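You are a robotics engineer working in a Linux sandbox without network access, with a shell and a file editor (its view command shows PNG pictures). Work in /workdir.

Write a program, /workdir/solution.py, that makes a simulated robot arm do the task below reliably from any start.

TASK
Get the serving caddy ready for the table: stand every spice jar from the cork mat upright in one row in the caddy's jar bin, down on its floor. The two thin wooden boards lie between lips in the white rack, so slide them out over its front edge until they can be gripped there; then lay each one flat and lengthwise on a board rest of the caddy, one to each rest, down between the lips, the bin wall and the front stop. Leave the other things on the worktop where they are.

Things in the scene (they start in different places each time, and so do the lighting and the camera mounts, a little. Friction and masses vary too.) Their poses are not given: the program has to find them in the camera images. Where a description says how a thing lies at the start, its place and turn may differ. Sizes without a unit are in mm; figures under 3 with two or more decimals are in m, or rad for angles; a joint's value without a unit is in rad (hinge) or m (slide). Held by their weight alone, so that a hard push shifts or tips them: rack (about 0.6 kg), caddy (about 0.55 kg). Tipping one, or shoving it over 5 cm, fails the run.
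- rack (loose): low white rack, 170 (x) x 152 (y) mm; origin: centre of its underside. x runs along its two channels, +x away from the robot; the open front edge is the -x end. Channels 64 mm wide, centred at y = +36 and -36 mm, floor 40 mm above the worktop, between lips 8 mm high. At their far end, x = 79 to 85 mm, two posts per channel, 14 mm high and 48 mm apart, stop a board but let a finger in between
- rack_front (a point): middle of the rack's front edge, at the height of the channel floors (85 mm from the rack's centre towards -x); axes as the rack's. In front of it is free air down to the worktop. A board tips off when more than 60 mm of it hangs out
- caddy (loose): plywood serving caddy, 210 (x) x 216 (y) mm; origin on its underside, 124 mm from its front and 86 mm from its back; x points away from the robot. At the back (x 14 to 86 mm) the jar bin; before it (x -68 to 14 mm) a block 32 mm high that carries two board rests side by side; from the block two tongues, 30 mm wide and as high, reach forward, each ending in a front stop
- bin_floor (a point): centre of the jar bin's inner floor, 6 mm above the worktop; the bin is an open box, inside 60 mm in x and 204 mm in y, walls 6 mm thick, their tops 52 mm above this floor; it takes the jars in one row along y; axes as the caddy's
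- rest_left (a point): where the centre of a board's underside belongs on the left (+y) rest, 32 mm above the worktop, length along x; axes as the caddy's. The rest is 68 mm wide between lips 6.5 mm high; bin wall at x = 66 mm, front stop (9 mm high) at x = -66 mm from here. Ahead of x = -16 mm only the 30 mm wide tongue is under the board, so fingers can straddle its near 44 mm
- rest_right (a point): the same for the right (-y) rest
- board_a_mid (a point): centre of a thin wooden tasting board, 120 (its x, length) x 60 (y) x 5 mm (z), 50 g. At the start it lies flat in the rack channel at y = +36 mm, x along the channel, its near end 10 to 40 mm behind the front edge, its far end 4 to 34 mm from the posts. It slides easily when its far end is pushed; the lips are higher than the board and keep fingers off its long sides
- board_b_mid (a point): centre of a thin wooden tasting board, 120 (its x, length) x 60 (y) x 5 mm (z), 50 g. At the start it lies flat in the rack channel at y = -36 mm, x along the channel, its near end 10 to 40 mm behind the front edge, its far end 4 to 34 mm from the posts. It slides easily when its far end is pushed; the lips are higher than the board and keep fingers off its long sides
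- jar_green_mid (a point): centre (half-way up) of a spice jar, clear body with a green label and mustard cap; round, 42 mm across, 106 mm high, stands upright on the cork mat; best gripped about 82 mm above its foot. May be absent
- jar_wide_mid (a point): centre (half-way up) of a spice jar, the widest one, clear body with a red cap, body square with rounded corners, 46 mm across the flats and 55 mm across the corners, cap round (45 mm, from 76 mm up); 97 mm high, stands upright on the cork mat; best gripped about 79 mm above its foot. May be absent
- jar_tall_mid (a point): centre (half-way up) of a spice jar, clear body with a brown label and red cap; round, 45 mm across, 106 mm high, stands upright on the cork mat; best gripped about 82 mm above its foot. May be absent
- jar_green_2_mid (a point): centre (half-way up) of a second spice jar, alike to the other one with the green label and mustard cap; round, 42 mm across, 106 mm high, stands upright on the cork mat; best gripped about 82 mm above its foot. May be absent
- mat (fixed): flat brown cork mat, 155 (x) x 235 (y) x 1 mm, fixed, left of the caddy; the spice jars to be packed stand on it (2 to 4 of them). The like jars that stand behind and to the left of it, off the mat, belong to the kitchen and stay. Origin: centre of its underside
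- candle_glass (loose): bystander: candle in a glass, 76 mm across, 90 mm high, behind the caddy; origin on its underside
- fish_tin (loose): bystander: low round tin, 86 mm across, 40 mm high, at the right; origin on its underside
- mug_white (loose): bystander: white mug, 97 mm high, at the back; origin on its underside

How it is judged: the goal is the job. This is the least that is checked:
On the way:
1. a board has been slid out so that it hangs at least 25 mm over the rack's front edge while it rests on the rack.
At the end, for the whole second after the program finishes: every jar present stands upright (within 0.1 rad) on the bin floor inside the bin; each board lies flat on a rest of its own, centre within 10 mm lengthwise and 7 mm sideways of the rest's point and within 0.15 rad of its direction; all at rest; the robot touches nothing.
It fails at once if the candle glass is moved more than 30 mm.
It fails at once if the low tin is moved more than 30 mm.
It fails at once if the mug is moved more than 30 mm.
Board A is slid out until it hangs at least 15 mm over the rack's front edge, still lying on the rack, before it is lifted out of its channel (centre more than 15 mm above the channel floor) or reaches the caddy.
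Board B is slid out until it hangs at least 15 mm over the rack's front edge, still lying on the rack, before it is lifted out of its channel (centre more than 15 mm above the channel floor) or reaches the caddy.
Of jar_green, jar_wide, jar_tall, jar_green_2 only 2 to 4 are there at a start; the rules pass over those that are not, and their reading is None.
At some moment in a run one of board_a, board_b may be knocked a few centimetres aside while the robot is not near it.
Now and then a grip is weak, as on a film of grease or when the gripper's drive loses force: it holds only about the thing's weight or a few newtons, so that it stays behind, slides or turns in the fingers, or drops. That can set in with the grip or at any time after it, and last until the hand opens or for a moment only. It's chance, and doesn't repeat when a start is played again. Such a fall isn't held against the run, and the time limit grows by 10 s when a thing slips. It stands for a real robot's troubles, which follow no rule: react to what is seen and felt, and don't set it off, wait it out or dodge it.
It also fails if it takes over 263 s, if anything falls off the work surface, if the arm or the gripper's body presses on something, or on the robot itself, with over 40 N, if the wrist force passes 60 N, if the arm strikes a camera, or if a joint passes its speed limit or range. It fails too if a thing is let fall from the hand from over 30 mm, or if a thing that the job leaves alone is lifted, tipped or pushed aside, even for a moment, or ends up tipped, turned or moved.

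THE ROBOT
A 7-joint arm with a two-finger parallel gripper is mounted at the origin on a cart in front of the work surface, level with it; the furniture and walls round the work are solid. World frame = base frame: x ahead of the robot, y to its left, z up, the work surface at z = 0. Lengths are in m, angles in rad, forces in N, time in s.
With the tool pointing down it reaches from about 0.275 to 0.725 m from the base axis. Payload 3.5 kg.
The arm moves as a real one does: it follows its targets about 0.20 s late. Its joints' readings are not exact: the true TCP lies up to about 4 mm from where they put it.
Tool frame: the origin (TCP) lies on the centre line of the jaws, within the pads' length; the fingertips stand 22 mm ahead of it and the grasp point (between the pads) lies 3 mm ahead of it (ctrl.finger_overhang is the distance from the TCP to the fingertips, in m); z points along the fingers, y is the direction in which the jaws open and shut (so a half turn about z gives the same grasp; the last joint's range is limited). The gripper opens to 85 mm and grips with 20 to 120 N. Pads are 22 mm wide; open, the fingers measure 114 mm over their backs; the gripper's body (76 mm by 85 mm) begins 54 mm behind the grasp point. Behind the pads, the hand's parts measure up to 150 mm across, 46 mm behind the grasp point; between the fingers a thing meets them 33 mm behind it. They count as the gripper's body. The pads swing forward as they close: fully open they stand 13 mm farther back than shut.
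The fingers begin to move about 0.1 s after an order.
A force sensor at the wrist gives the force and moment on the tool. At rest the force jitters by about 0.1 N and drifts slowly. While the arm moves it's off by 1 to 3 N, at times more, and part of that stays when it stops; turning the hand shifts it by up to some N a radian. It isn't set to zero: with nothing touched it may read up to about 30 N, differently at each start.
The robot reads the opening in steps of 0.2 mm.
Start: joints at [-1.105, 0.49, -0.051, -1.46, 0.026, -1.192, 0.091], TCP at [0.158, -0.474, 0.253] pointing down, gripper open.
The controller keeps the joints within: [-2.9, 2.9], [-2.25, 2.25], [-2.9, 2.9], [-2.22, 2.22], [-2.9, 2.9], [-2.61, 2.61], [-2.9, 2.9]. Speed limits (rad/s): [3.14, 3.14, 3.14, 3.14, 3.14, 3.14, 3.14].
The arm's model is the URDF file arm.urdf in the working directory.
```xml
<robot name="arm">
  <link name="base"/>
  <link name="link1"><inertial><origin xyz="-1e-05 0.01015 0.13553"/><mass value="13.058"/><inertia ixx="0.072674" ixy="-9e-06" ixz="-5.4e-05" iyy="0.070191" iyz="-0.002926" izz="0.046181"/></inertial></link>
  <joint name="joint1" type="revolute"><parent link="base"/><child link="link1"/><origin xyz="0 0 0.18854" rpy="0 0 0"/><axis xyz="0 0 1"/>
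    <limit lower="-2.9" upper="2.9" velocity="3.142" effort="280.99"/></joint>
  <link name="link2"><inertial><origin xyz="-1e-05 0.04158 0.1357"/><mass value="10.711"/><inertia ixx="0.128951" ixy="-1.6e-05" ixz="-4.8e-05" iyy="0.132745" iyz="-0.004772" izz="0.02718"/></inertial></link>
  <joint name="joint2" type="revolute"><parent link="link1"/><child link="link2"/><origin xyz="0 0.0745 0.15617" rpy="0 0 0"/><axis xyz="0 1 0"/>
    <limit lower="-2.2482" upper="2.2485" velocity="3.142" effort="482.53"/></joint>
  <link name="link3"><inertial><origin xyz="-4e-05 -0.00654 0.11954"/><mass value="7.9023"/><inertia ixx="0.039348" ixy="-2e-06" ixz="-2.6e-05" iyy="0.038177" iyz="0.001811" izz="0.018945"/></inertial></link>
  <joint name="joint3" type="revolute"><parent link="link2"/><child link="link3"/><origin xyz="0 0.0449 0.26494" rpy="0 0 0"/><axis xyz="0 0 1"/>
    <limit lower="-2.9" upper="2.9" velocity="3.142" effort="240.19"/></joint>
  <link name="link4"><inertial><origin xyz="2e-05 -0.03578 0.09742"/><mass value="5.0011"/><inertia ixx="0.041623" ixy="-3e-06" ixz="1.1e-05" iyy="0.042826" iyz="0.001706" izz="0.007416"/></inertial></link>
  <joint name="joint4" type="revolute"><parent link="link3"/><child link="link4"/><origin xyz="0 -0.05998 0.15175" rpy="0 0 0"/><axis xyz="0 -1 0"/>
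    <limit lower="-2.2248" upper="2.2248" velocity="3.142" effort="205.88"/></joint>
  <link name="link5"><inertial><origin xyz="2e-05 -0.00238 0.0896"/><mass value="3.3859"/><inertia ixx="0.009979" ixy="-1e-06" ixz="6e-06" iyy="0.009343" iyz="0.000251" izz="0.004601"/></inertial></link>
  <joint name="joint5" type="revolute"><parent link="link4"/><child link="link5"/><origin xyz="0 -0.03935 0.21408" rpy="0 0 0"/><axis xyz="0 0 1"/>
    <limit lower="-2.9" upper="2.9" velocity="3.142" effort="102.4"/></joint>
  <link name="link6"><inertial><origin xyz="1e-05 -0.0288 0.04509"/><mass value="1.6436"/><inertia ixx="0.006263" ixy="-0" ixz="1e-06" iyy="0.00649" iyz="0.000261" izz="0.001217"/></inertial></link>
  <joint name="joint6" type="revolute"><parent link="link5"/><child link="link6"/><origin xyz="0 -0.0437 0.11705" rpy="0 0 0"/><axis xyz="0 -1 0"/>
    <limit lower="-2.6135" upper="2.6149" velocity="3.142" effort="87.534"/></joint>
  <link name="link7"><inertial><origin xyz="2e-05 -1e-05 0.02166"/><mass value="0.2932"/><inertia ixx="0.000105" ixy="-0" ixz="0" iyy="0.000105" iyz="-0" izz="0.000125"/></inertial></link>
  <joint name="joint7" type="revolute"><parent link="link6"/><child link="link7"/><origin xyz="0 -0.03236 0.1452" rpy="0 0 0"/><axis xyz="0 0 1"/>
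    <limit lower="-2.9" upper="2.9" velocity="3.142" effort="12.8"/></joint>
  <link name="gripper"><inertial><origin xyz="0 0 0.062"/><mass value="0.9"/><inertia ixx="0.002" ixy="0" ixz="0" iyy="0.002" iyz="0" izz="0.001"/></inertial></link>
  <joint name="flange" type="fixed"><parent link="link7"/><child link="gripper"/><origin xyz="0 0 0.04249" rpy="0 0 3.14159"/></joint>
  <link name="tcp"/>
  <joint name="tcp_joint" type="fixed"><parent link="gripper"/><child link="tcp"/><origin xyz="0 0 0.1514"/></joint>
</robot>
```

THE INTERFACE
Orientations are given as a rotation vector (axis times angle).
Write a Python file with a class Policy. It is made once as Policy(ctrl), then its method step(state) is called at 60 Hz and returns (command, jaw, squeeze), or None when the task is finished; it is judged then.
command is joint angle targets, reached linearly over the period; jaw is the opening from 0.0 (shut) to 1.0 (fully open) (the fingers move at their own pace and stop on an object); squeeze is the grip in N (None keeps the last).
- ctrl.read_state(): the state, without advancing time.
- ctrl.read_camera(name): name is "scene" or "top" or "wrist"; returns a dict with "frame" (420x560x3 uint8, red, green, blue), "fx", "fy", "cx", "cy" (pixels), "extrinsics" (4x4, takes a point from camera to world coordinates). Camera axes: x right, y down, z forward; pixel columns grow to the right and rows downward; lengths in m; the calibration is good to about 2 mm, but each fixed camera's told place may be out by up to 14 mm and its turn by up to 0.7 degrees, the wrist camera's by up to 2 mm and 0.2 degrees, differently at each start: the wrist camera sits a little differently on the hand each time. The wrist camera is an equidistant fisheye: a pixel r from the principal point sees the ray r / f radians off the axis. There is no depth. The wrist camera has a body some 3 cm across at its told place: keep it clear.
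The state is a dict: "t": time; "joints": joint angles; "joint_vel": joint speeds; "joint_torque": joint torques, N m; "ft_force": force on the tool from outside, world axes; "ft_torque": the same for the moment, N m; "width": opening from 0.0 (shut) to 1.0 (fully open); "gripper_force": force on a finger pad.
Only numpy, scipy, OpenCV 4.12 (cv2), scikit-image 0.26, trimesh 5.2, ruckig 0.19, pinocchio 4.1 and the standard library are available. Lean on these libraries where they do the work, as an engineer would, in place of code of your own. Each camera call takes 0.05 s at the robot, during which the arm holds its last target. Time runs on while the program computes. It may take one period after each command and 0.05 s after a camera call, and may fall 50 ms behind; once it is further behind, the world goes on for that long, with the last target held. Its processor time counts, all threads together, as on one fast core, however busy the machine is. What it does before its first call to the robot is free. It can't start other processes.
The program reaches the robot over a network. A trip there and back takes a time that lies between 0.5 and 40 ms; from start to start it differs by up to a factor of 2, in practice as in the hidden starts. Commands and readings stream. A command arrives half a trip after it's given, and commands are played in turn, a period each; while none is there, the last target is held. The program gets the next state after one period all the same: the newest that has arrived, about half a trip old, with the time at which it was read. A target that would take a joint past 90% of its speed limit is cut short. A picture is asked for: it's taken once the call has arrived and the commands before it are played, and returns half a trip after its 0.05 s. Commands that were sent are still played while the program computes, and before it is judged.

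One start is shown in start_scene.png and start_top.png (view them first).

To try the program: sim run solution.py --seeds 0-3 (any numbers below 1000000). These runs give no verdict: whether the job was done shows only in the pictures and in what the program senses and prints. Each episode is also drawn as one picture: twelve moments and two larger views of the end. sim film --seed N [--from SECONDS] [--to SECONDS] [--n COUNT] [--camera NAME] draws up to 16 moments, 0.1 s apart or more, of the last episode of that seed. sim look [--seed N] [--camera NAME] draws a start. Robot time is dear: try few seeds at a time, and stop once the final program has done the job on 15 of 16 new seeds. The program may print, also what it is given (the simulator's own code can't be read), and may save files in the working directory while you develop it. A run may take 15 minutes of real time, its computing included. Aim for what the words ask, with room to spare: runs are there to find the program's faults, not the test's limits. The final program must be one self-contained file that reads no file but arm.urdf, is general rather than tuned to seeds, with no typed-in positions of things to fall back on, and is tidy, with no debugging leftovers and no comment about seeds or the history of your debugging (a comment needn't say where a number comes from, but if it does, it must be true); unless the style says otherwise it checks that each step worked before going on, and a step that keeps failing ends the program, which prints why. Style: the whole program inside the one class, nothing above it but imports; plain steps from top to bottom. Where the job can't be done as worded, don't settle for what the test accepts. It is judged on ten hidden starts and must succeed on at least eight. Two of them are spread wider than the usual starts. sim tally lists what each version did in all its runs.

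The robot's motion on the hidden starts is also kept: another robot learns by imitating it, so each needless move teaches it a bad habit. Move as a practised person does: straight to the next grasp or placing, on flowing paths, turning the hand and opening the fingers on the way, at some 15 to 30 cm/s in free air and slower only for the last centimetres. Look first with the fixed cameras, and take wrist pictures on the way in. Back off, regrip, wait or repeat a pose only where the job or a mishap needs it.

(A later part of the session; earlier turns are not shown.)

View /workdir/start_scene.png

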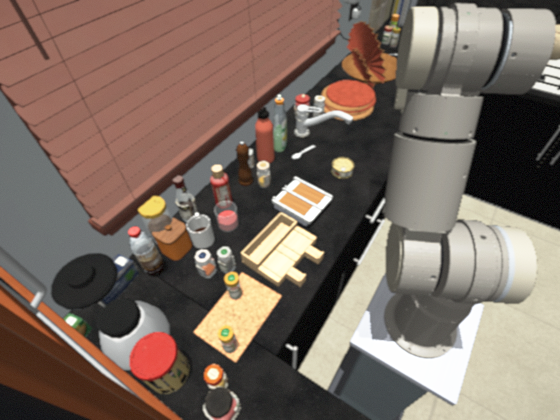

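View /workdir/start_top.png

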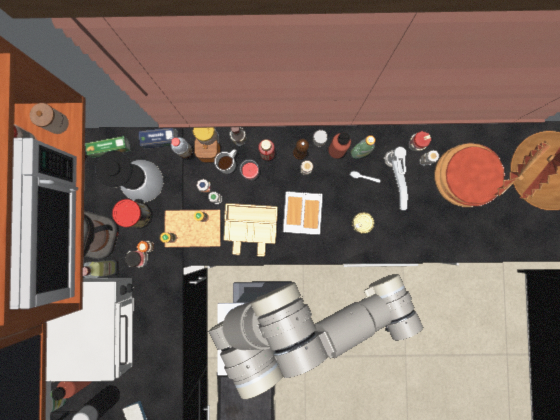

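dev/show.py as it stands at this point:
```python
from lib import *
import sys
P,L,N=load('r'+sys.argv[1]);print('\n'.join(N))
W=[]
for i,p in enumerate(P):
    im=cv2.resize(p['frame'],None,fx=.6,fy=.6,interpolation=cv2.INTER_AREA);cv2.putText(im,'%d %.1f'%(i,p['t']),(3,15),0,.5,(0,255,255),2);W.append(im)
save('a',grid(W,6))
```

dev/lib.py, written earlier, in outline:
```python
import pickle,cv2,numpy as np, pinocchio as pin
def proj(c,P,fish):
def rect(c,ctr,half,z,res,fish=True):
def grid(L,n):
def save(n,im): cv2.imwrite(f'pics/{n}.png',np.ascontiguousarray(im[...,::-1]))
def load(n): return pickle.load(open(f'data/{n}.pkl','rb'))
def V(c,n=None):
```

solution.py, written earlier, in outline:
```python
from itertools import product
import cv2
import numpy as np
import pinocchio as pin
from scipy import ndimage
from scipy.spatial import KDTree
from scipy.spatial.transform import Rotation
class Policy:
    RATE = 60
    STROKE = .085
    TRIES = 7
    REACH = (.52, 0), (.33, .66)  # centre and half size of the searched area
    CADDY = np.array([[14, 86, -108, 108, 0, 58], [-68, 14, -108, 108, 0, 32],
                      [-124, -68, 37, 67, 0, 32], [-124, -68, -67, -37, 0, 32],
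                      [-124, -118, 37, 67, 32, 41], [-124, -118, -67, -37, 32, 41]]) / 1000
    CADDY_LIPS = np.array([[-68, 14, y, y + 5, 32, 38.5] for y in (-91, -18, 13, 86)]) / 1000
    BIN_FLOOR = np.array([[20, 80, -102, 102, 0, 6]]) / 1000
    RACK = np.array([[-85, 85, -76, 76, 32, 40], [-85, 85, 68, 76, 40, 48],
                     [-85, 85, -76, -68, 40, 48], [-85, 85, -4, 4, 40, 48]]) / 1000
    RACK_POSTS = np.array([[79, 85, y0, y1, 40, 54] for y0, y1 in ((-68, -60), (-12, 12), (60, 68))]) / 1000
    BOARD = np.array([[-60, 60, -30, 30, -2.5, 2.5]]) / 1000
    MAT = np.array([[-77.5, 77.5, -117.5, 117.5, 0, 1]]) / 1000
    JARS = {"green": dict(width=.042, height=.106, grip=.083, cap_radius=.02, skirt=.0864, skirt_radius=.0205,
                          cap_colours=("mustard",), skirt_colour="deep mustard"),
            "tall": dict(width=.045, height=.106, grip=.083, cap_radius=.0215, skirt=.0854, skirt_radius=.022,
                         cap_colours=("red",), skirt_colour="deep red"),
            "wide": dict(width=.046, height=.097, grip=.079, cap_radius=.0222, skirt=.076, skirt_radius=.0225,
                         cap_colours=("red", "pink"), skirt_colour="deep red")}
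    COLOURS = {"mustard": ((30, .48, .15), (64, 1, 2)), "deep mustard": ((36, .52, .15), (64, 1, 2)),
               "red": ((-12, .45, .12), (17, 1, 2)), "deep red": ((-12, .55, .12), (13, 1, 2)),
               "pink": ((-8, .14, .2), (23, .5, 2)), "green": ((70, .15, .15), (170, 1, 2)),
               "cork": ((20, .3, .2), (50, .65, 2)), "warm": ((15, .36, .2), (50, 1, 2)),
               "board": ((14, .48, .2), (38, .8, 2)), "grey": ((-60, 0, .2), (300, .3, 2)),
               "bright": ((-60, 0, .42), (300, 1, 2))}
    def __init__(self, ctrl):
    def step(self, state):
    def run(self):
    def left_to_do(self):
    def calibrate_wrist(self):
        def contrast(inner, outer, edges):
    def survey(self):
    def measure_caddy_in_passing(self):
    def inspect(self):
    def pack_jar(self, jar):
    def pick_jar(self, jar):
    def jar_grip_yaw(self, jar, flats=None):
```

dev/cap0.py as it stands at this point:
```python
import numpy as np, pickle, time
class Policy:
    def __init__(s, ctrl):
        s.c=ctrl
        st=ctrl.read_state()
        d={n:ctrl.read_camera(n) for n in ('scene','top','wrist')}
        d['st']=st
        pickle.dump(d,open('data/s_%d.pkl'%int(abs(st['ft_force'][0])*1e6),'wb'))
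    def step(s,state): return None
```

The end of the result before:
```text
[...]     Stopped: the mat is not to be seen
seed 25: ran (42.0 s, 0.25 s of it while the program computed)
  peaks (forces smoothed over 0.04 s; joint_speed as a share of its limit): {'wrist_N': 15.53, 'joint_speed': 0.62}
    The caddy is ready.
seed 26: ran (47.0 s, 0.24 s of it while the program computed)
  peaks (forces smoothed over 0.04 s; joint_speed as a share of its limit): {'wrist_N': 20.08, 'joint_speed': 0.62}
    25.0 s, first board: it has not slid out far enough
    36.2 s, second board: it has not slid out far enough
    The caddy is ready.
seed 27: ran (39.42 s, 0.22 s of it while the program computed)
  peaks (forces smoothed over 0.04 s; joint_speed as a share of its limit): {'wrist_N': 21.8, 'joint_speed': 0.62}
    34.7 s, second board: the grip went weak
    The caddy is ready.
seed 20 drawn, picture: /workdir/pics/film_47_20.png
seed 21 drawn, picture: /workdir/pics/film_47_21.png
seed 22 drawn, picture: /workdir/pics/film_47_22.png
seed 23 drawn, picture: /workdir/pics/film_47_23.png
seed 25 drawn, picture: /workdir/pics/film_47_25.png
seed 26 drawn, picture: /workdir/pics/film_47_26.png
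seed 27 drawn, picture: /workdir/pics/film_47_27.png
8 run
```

```bash
cd /workdir; python dev/show.py 23 | cut -c1-170;python dev/show.py 26 | cut -c1-170 | tail -42; python - <<'EOF'
import sys;sys.path.insert(0,'dev')
from lib import *
a=load('r23')[0];b=load('r24')[0];c=load('r26')[0]
save('b',np.vstack([np.hstack([cv2.resize(x['frame'],None,fx=1.7,fy=1.7) for x in r]) for r in ((a[0],a[1]),(b[0],c[0]))]))
EOF
```

View /workdir/pics/b.png

View /workdir/pics/a.png

```text
0.00 #-1 fit calibrate_wrist run [-0.0007  0.0007  0.0018 -0.      0.     -0.    ] d [-0.0007  0.0007  0.0018 -0.    ] share 1.00 7ms
0.00 #0 fit fit_solid <genexpr> [ 0.6516  0.4702  0.     -0.      0.      0.7804] d [0.0076 0.0102 0.     0.0004] share 0.19 13ms
0.00 #0 fit fit_solid <genexpr> [ 0.563  -0.2354  0.     -0.     -0.     -0.1697] d [-0.001   0.0006  0.      0.0103] share 1.00 16ms
4.06 #1 fit fit_solid measure [ 0.6519  0.4706 -0.0014 -0.      0.      0.7966] d [ 0.0003  0.0005 -0.0014  0.0162] share 0.08 19ms
4.06 #1 fit fit_solid measure [ 0.6533  0.5111 -0.0008 -0.     -0.      0.8097] d [ 0.0017  0.0409 -0.0008  0.0293] share 0.08 47ms
33.17 #16 touch True 0.0 0.003
33.77 #17 fit fit_board see_board [ 0.4535  0.0735  0.0352  0.0006  0.0037 -0.1224] d [ 0.001   0.0004 -0.0005  0.0044] share 0.99 15ms
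33.77 #17 fit fit_board see_board [ 0.4533  0.0735  0.0357  0.      0.     -0.1222] d [-0.0001  0.     -0.      0.0002] share 1.00 4ms
33.77 #17 on_rest True [-0.0512  0.0525  0.0345 -0.      0.      0.0046]
33.77 #17 on_rest False [ 0.0512 -0.2657  0.0413 -0.      0.      0.201 ]
35.54 #18 fit fit_solid measure [ 0.516  -0.2176  0.0006  0.     -0.      0.0922] d [ 0.0047 -0.0019  0.     -0.0037] share 0.77 12ms
35.54 #18 fit fit_board see_board [ 0.5133 -0.2542  0.0354  0.0284  0.0026  0.0896] d [-0.0014  0.001  -0.0071  0.0154] share 1.00 31ms
36.23 #19 fit fit_solid measure [ 0.5149 -0.2162  0.0006 -0.      0.      0.0902] d [-0.0011  0.0014 -0.     -0.002 ] share 0.60 19ms
36.23 #19 fit fit_solid measure [ 0.5149 -0.2162  0.0006 -0.      0.      0.0902] d [-0.0011  0.0014 -0.     -0.002 ] share 0.60 35ms
36.23 #19 fit fit_board see_board [ 0.5105 -0.2527  0.0389  0.0074 -0.0261  0.0899] d [-0.0028  0.0014  0.0035  0.0003] share 1.00 55ms
36.23 #19 fit fit_board see_board [ 0.5103 -0.2529  0.0431  0.      0.      0.0924] d [-0.0001 -0.0002 -0.      0.0025] share 0.82 4ms
36.23 #19 BRAKE
36.23 #19 on_rest False [ 0.0466 -0.2641  0.0419 -0.      0.      0.2192]
36.99 #20 fit fit_solid measure [ 0.5172 -0.216   0.0006 -0.      0.      0.0906] d [ 0.0023  0.0002 -0.      0.0004] share 0.77 15ms
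36.99 #20 fit fit_board see_board [ 0.5139 -0.2525  0.0421 -0.003   0.0015  0.09  ] d [ 0.0036  0.0004 -0.001  -0.0023] share 1.00 67ms
36.99 #20 fit fit_board see_board [ 0.514  -0.2525  0.0431  0.      0.      0.0894] d [ 0.0001  0.     -0.     -0.0007] share 1.00 3ms
38.27 #20 touch True 0.0001 0.003
40.58 #21 fit fit_solid measure [ 0.5112 -0.2163  0.0006 -0.     -0.      0.0856] d [-0.006  -0.0003 -0.     -0.005 ] share 0.71 12ms
40.58 #21 fit fit_solid measure [ 0.5112 -0.2163  0.0006 -0.     -0.      0.0857] d [-0.006  -0.0003 -0.     -0.0049] share 0.71 23ms
40.58 #21 fit fit_board see_board [ 0.4482 -0.2601  0.043   0.0074 -0.0198  0.0844] d [-0.0025 -0.0018 -0.0001 -0.0049] share 1.00 44ms
40.58 #21 fit fit_board see_board [ 0.4485 -0.2601  0.0431 -0.     -0.      0.0849] d [ 0.0002 -0.     -0.      0.0004] share 1.00 0ms
41.51 #21 grip second board 0.0585 [ 0.0398  0.     -0.0082  0.      0.     -0.    ]
41.86 #22 fit fit_board see_load [ 0.0432  0.0003 -0.0103  0.0024 -0.0017  0.0021] d [ 0.0034  0.0003 -0.0021  0.0021] share 0.93 35ms
43.35 #23 fit fit_board see_load [ 0.0432  0.0004 -0.0107  0.0006  0.0046  0.0046] d [ 0.0034  0.0004 -0.0026  0.0046] share 0.96 47ms
43.35 #23 fit fit_solid measure [ 0.497   0.0148  0.0007  0.     -0.     -0.127 ] d [-0.0005 -0.0001 -0.0005 -0.0002] share 0.68 19ms
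43.35 #23 fit fit_solid measure [ 0.497   0.0148  0.0007  0.     -0.     -0.127 ] d [-0.0005 -0.0001 -0.0005 -0.0002] share 0.68 23ms
44.13 #23 touch True 0.0006 0.003
44.73 #24 fit fit_board see_board [ 0.4396 -0.0296  0.0353  0.0081  0.0048 -0.1218] d [0.0008 0.0006 0.0001 0.0052] share 0.99 16ms
44.73 #24 fit fit_board see_board [ 0.4395 -0.0295  0.0352  0.      0.     -0.1217] d [-0.0001  0.      0.      0.0001] share 0.98 4ms
44.73 #24 on_rest True [-0.0513 -0.0513  0.0345 -0.      0.      0.0053]
45.65 #25 fit fit_jar see_jar [ 0.5392 -0.0535  0.0068  0.      0.     -0.    ] d [-0.0003 -0.0003  0.0006 -0.    ] share 0.90 7ms
45.65 #25 in_bin True [ 0.0006 -0.0007  0.0001]
45.65 #25 fit fit_jar see_jar [ 0.5483  0.0072  0.0073 -0.     -0.     -0.    ] d [-0.0009  0.0004  0.0008 -0.    ] share 0.93 8ms
45.65 #25 in_bin True [ 0.0019 -0.0006  0.0006]
45.65 #25 fit fit_jar see_jar [ 0.556   0.0673  0.0068  0.     -0.     -0.    ] d [ 0.001   0.0017 -0.0004 -0.    ] share 0.94 8ms
45.65 #25 in_bin True [ 0.0019 -0.0018  0.0001]
45.65 #25 fit fit_board see_board [ 0.4533  0.0744  0.0355  0.0108 -0.0058 -0.125 ] d [-0.      0.0008 -0.0002 -0.0027] share 0.98 7ms
45.65 #25 fit fit_board see_board [ 0.4533  0.0744  0.0352  0.     -0.     -0.1244] d [-0.      0.     -0.      0.0006] share 0.97 0ms
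45.65 #25 on_rest True [-0.0509  0.0535  0.0345 -0.      0.      0.0027]
45.65 #25 fit fit_board see_board [ 0.4396 -0.0295  0.0333  0.0064  0.0007 -0.1216] d [ 0.0001 -0.     -0.0018  0.0001] share 0.99 12ms
45.65 #25 fit fit_board see_board [ 0.4401 -0.0292  0.0352  0.     -0.     -0.1219] d [ 0.0005  0.0003 -0.     -0.0003] share 1.00 3ms
45.65 #25 on_rest True [-0.0508 -0.0509  0.0345 -0.      0.      0.0052]
```

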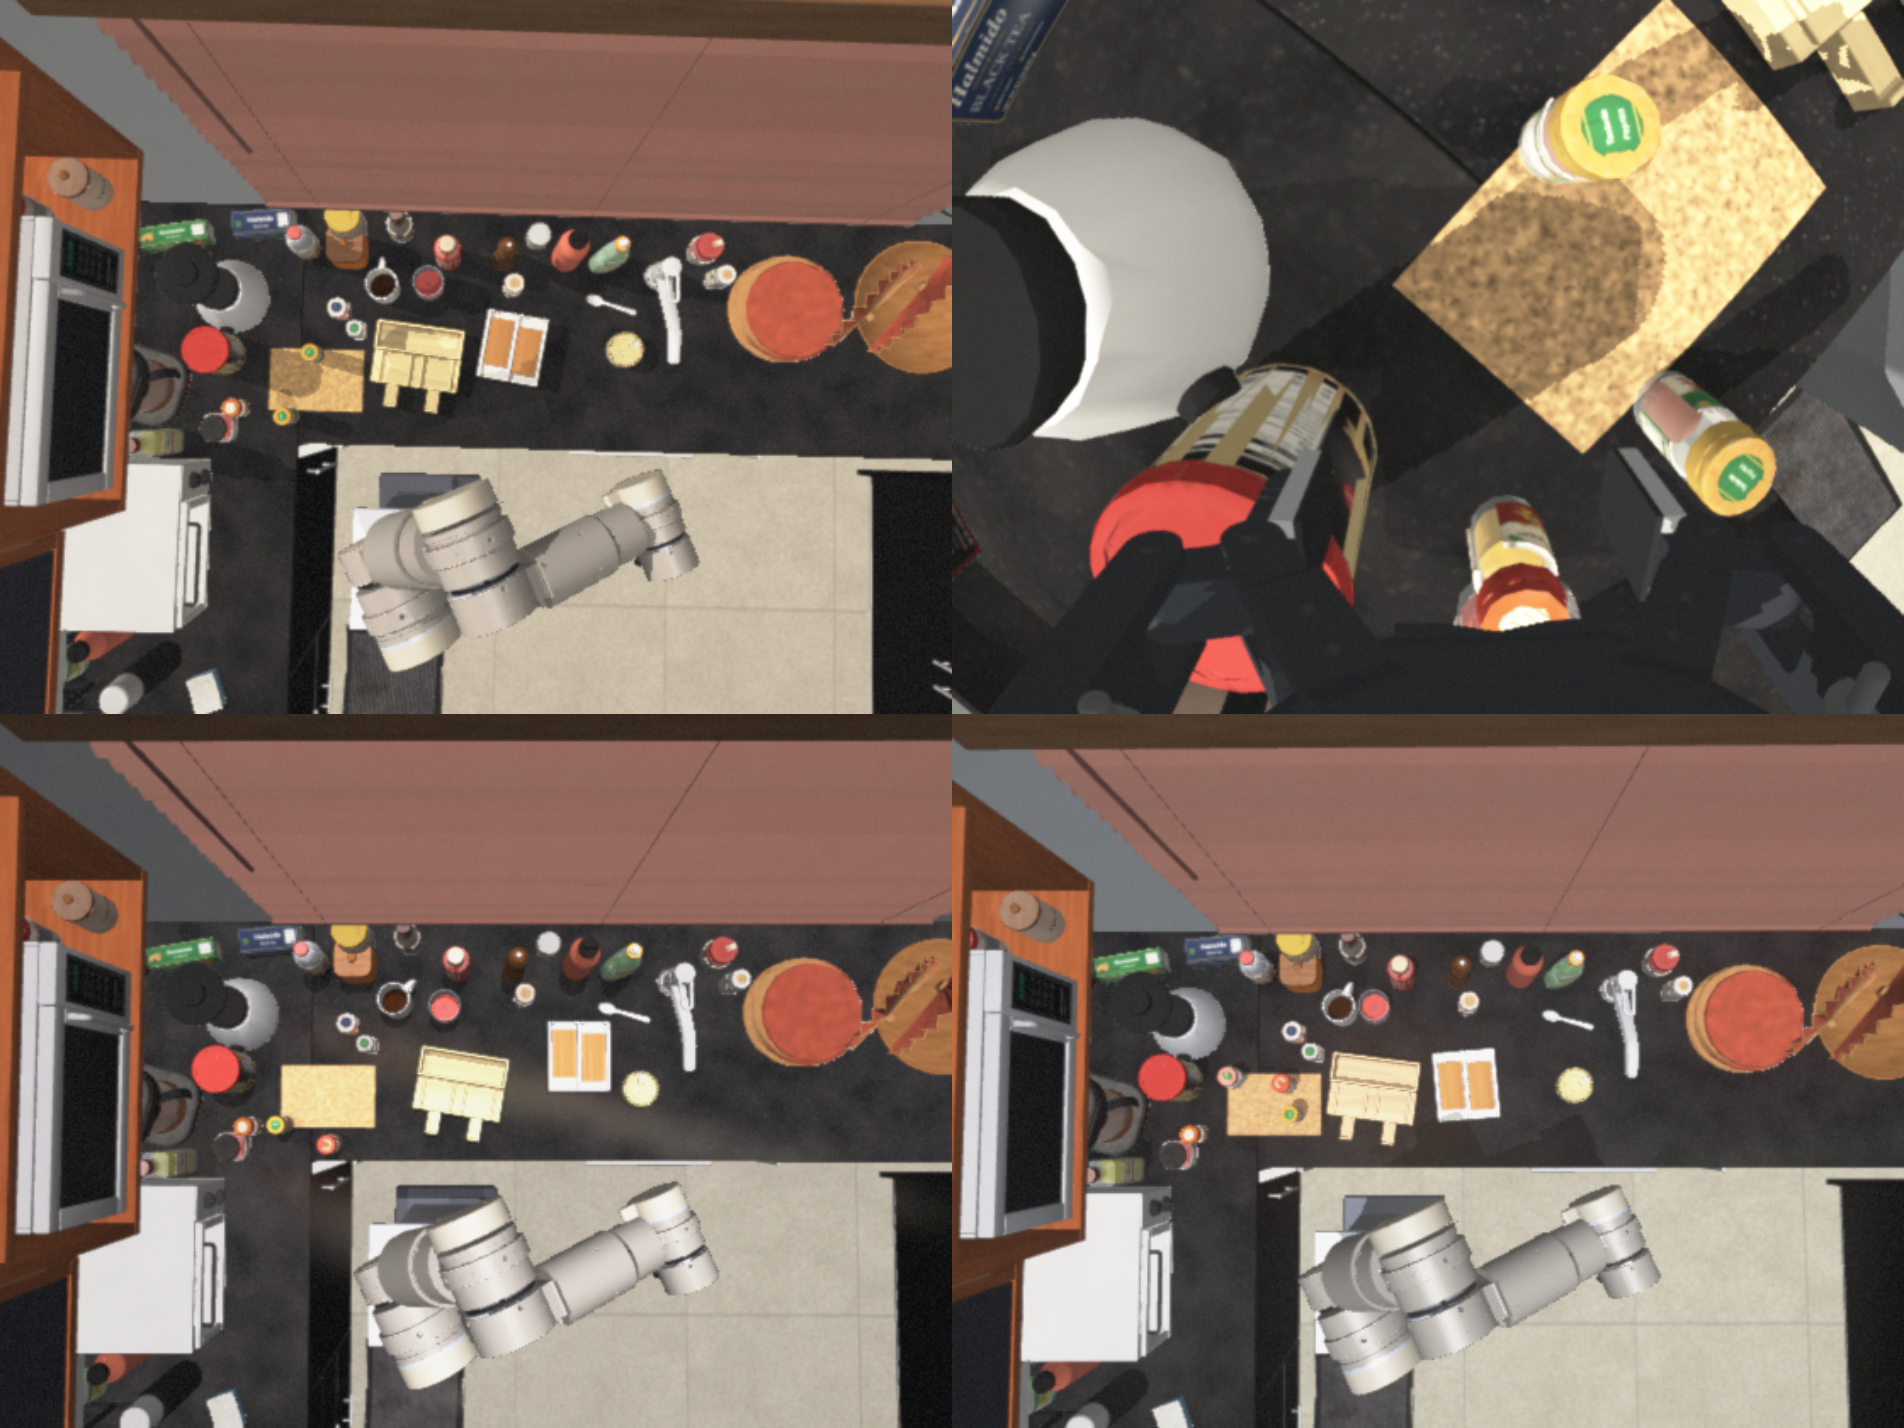

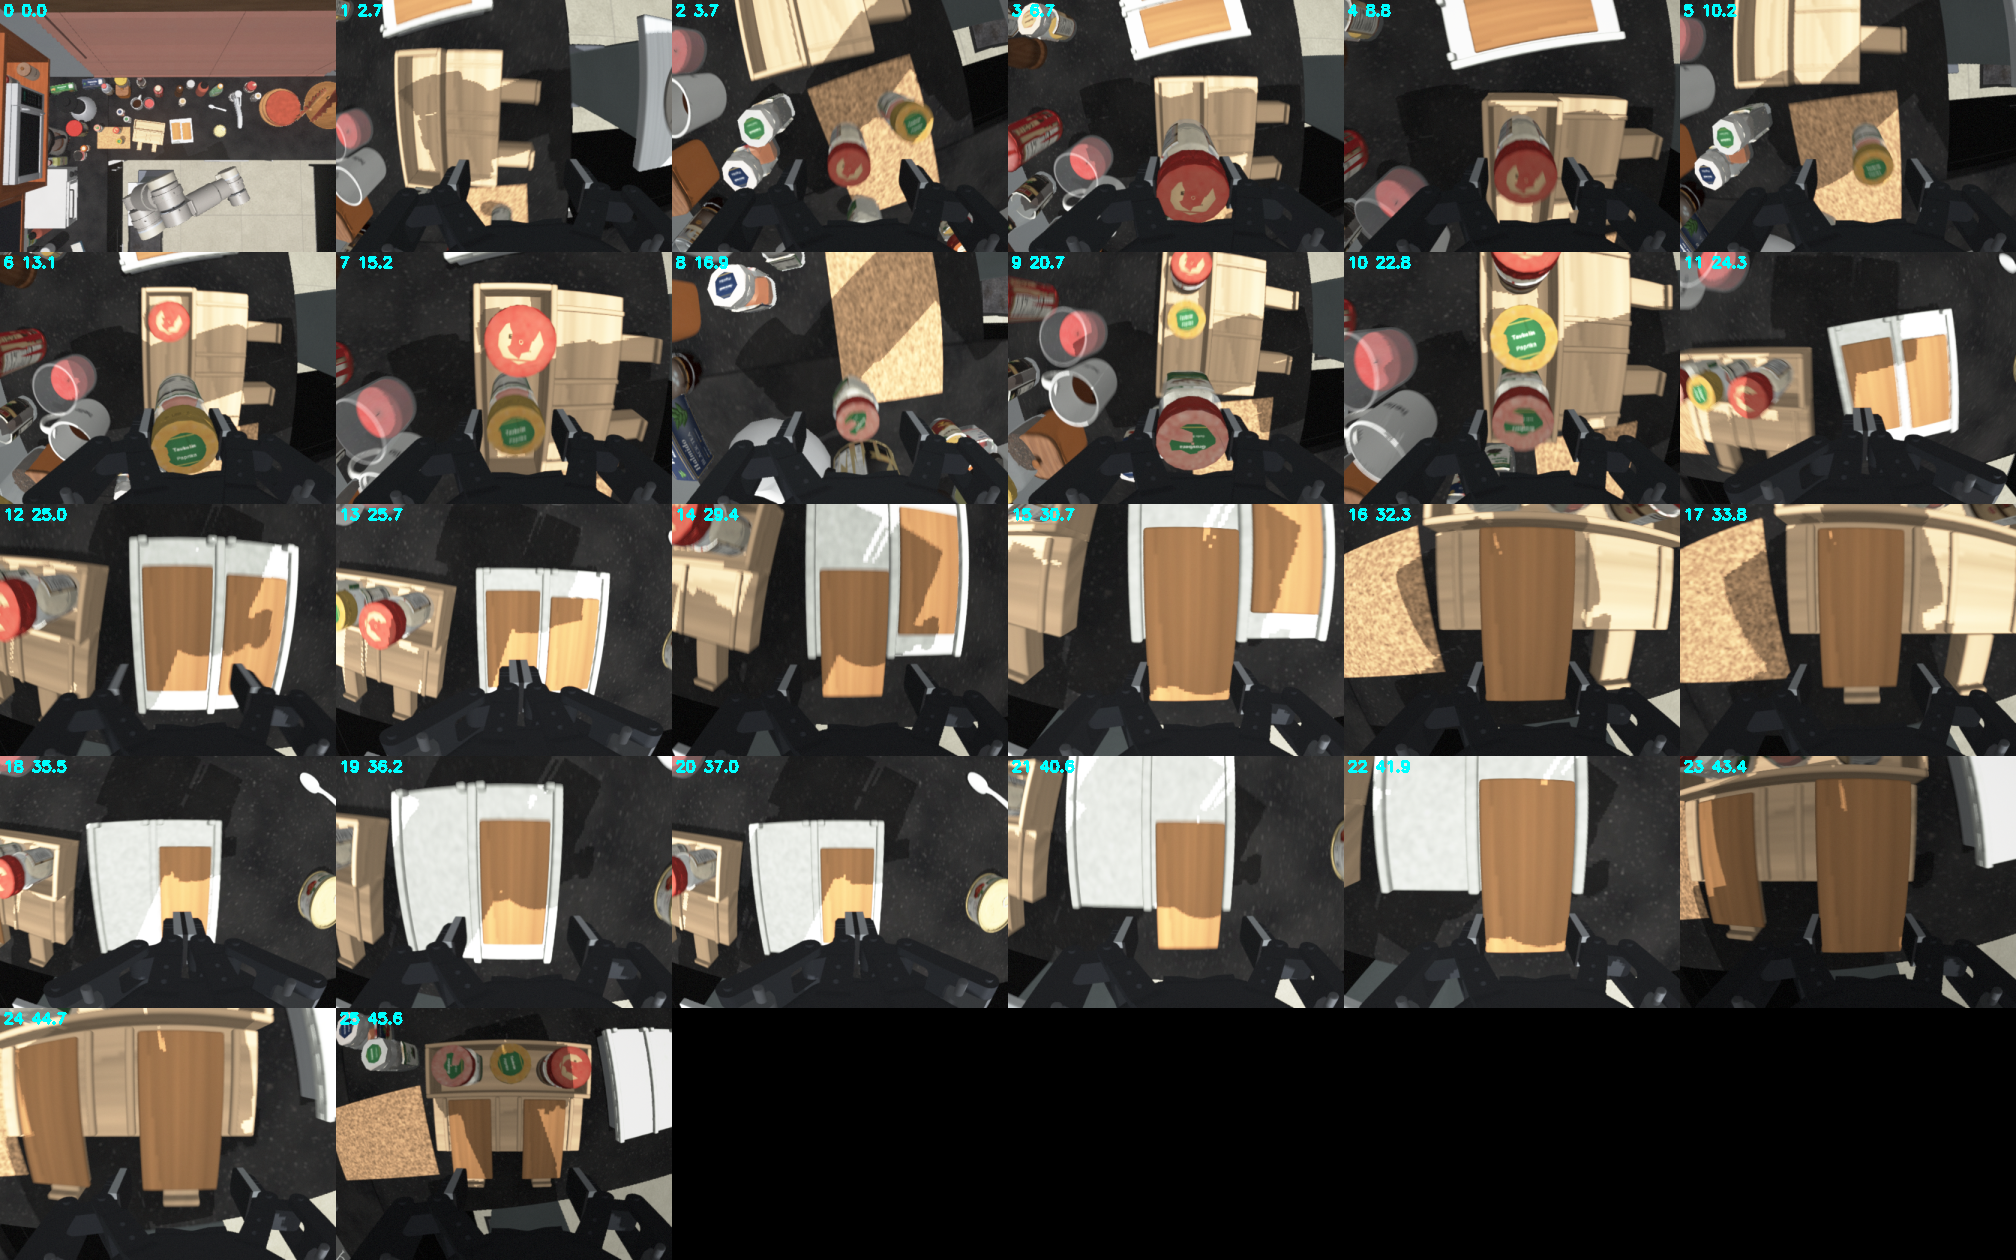

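```bash
cd /workdir; cat > dev/cap0.py <<'EOF'
import numpy as np, pickle, time
class Policy:
    def __init__(s, ctrl):
        st=ctrl.read_state()
        d={n:ctrl.read_camera(n) for n in ('top','wrist')}
        d['st']=st;k=int(abs(st['ft_force'][0])*1e6);print('KEY',k)
        pickle.dump(d,open('data/s_%d.pkl'%k,'wb'))
    def step(s,state): return None
EOF
sim run dev/cap0.py --seeds 20-67 > data/out.txt; awk '/^seed .*(ran|fail|error)/{s=$2;sub(":","",s)} /KEY/{print "mv data/s_"$2".pkl data/start"s".pkl"}' data/out.txt | sh; ls data/start* | wc -l
cat > dev/t8.py <<'EOF'
from lib import *
import re,sys
from solution import Policy
p=Policy.__new__(Policy);p.ctrl=type('c',(),{'finger_overhang':.022})
m=pin.buildModelFromUrdf('arm.urdf');p.model=m;p.data=m.createData();p.tcp=m.getFrameId('tcp')
for s in sys.argv[1:]:
    P,L,N=load('r'+s);L=np.array(L);rows=[]
    for l in N:
        m=re.search(r'#(\d+) fit fit_solid measure \[(.*?)\].*share ([\d.]+)',l)
        if not m or float(m[3])<.55: continue
        i=int(m[1]);q=np.array(m[2].split(),float)
        if rows and rows[-1][0]==i: continue
        k=np.searchsorted(L[:,0],P[i]['t']+1e-6)-1
        H0,H1=p.hand(L[k,19:26]),p.hand(L[k+2,19:26]);dt=L[k+2,0]-L[k,0]
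        loc=np.linalg.inv(P[i]['hand'])@np.r_[q[:2],.04,1]
        v=((H1-H0)@loc)[:3]/dt
        rows.append((i,q[:3],v,q[1]<-.18,dt))
    A=[];b=[]
    for i,q,v,r,dt in rows:
        for a in (0,1): A.append([r*(a==0),r*(a==1),(1-r)*(a==0),(1-r)*(a==1),v[a]]);b.append(q[a])
    A=np.array(A,float);b=np.array(b);x=np.linalg.lstsq(A,b)[0];x0=np.linalg.lstsq(A[:,:4],b)[0]
    print(s,'tau %.1f ms'%(x[4]*1e3),'rms',(np.std(A@x-b)*1e3).round(2),(np.std(A[:,:4]@x0-b)*1e3).round(2))
    if s in('26','20'):
        for r in rows: print('   ',r[0],r[1]*1000,(r[2]*1000).round(),round(r[4],3))
EOF
sed -i '1a import sys;sys.path.insert(0,"/workdir")' dev/t8.py; python dev/t8.py 2 20 21 22 25 26 27 F E
```

```text
60
2 tau 6.2 ms rms 0.71 0.9
20 tau 3.8 ms rms 0.68 0.75
    1 [ 521.6 -127.1   -0.8] [182. 205. -27.] 0.083
    3 [ 522.2 -128.3   -0.2] [ 38. -79. -33.] 0.083
    6 [ 522.4 -128.5   -0.6] [ 14. -92. -28.] 0.083
    8 [ 539.  -409.1   -0.8] [  51. -104.  -76.] 0.083
    9 [ 538.4 -407.9   -0.8] [-119.    4.  -33.] 0.083
    11 [ 522.7 -126.    -0.5] [  9.  62. -39.] 0.083
    13 [ 538.6 -408.5   -0.8] [ 58. -67. -81.] 0.083
    14 [ 538.3 -407.6   -0.8] [-119.    4.  -34.] 0.083
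    16 [ 522.4 -125.3   -0.3] [  5.  60. -44.] 0.083
21 tau 2.2 ms rms 0.73 0.75
22 tau 5.7 ms rms 0.81 0.94
25 tau 5.0 ms rms 0.82 0.9
26 tau 13.5 ms rms 1.11 1.55
    1 [496.5  12.7   0.6] [125. 232. -23.] 0.083
    3 [495.6  10.7  -0.1] [-10. -99. -26.] 0.092
    6 [496.7  10.5   0.8] [ 32. -77. -33.] 0.083
    9 [496.   10.7   0.2] [-13. -77. -27.] 0.083
    11 [ 515.6 -217.2    0.6] [  36. -125.  -40.] 0.083
    12 [ 514.8 -215.9    0.6] [-109.  -12.  -61.] 0.083
    13 [ 517.5 -216.2    0.6] [ 88.  11. -25.] 0.092
    14 [ 511.3 -215.7    0.6] [-119.  -16.  -34.] 0.083
    16 [497.5  14.9   1.2] [  5.  68. -50.] 0.083
    18 [ 516.  -217.6    0.6] [ 60. -61. -76.] 0.083
    19 [ 514.9 -216.2    0.6] [-116.  -13.  -50.] 0.083
    20 [ 517.2 -216.     0.6] [ 85.  14. -47.] 0.083
    21 [ 511.2 -216.3    0.6] [-117.  -16.  -34.] 0.083
    23 [497.   14.8   0.7] [ 17.  68. -51.] 0.083
27 tau 4.3 ms rms 0.82 0.89
F tau 11.5 ms rms 1.4 1.85
E tau 1.7 ms rms 0.65 0.66
```

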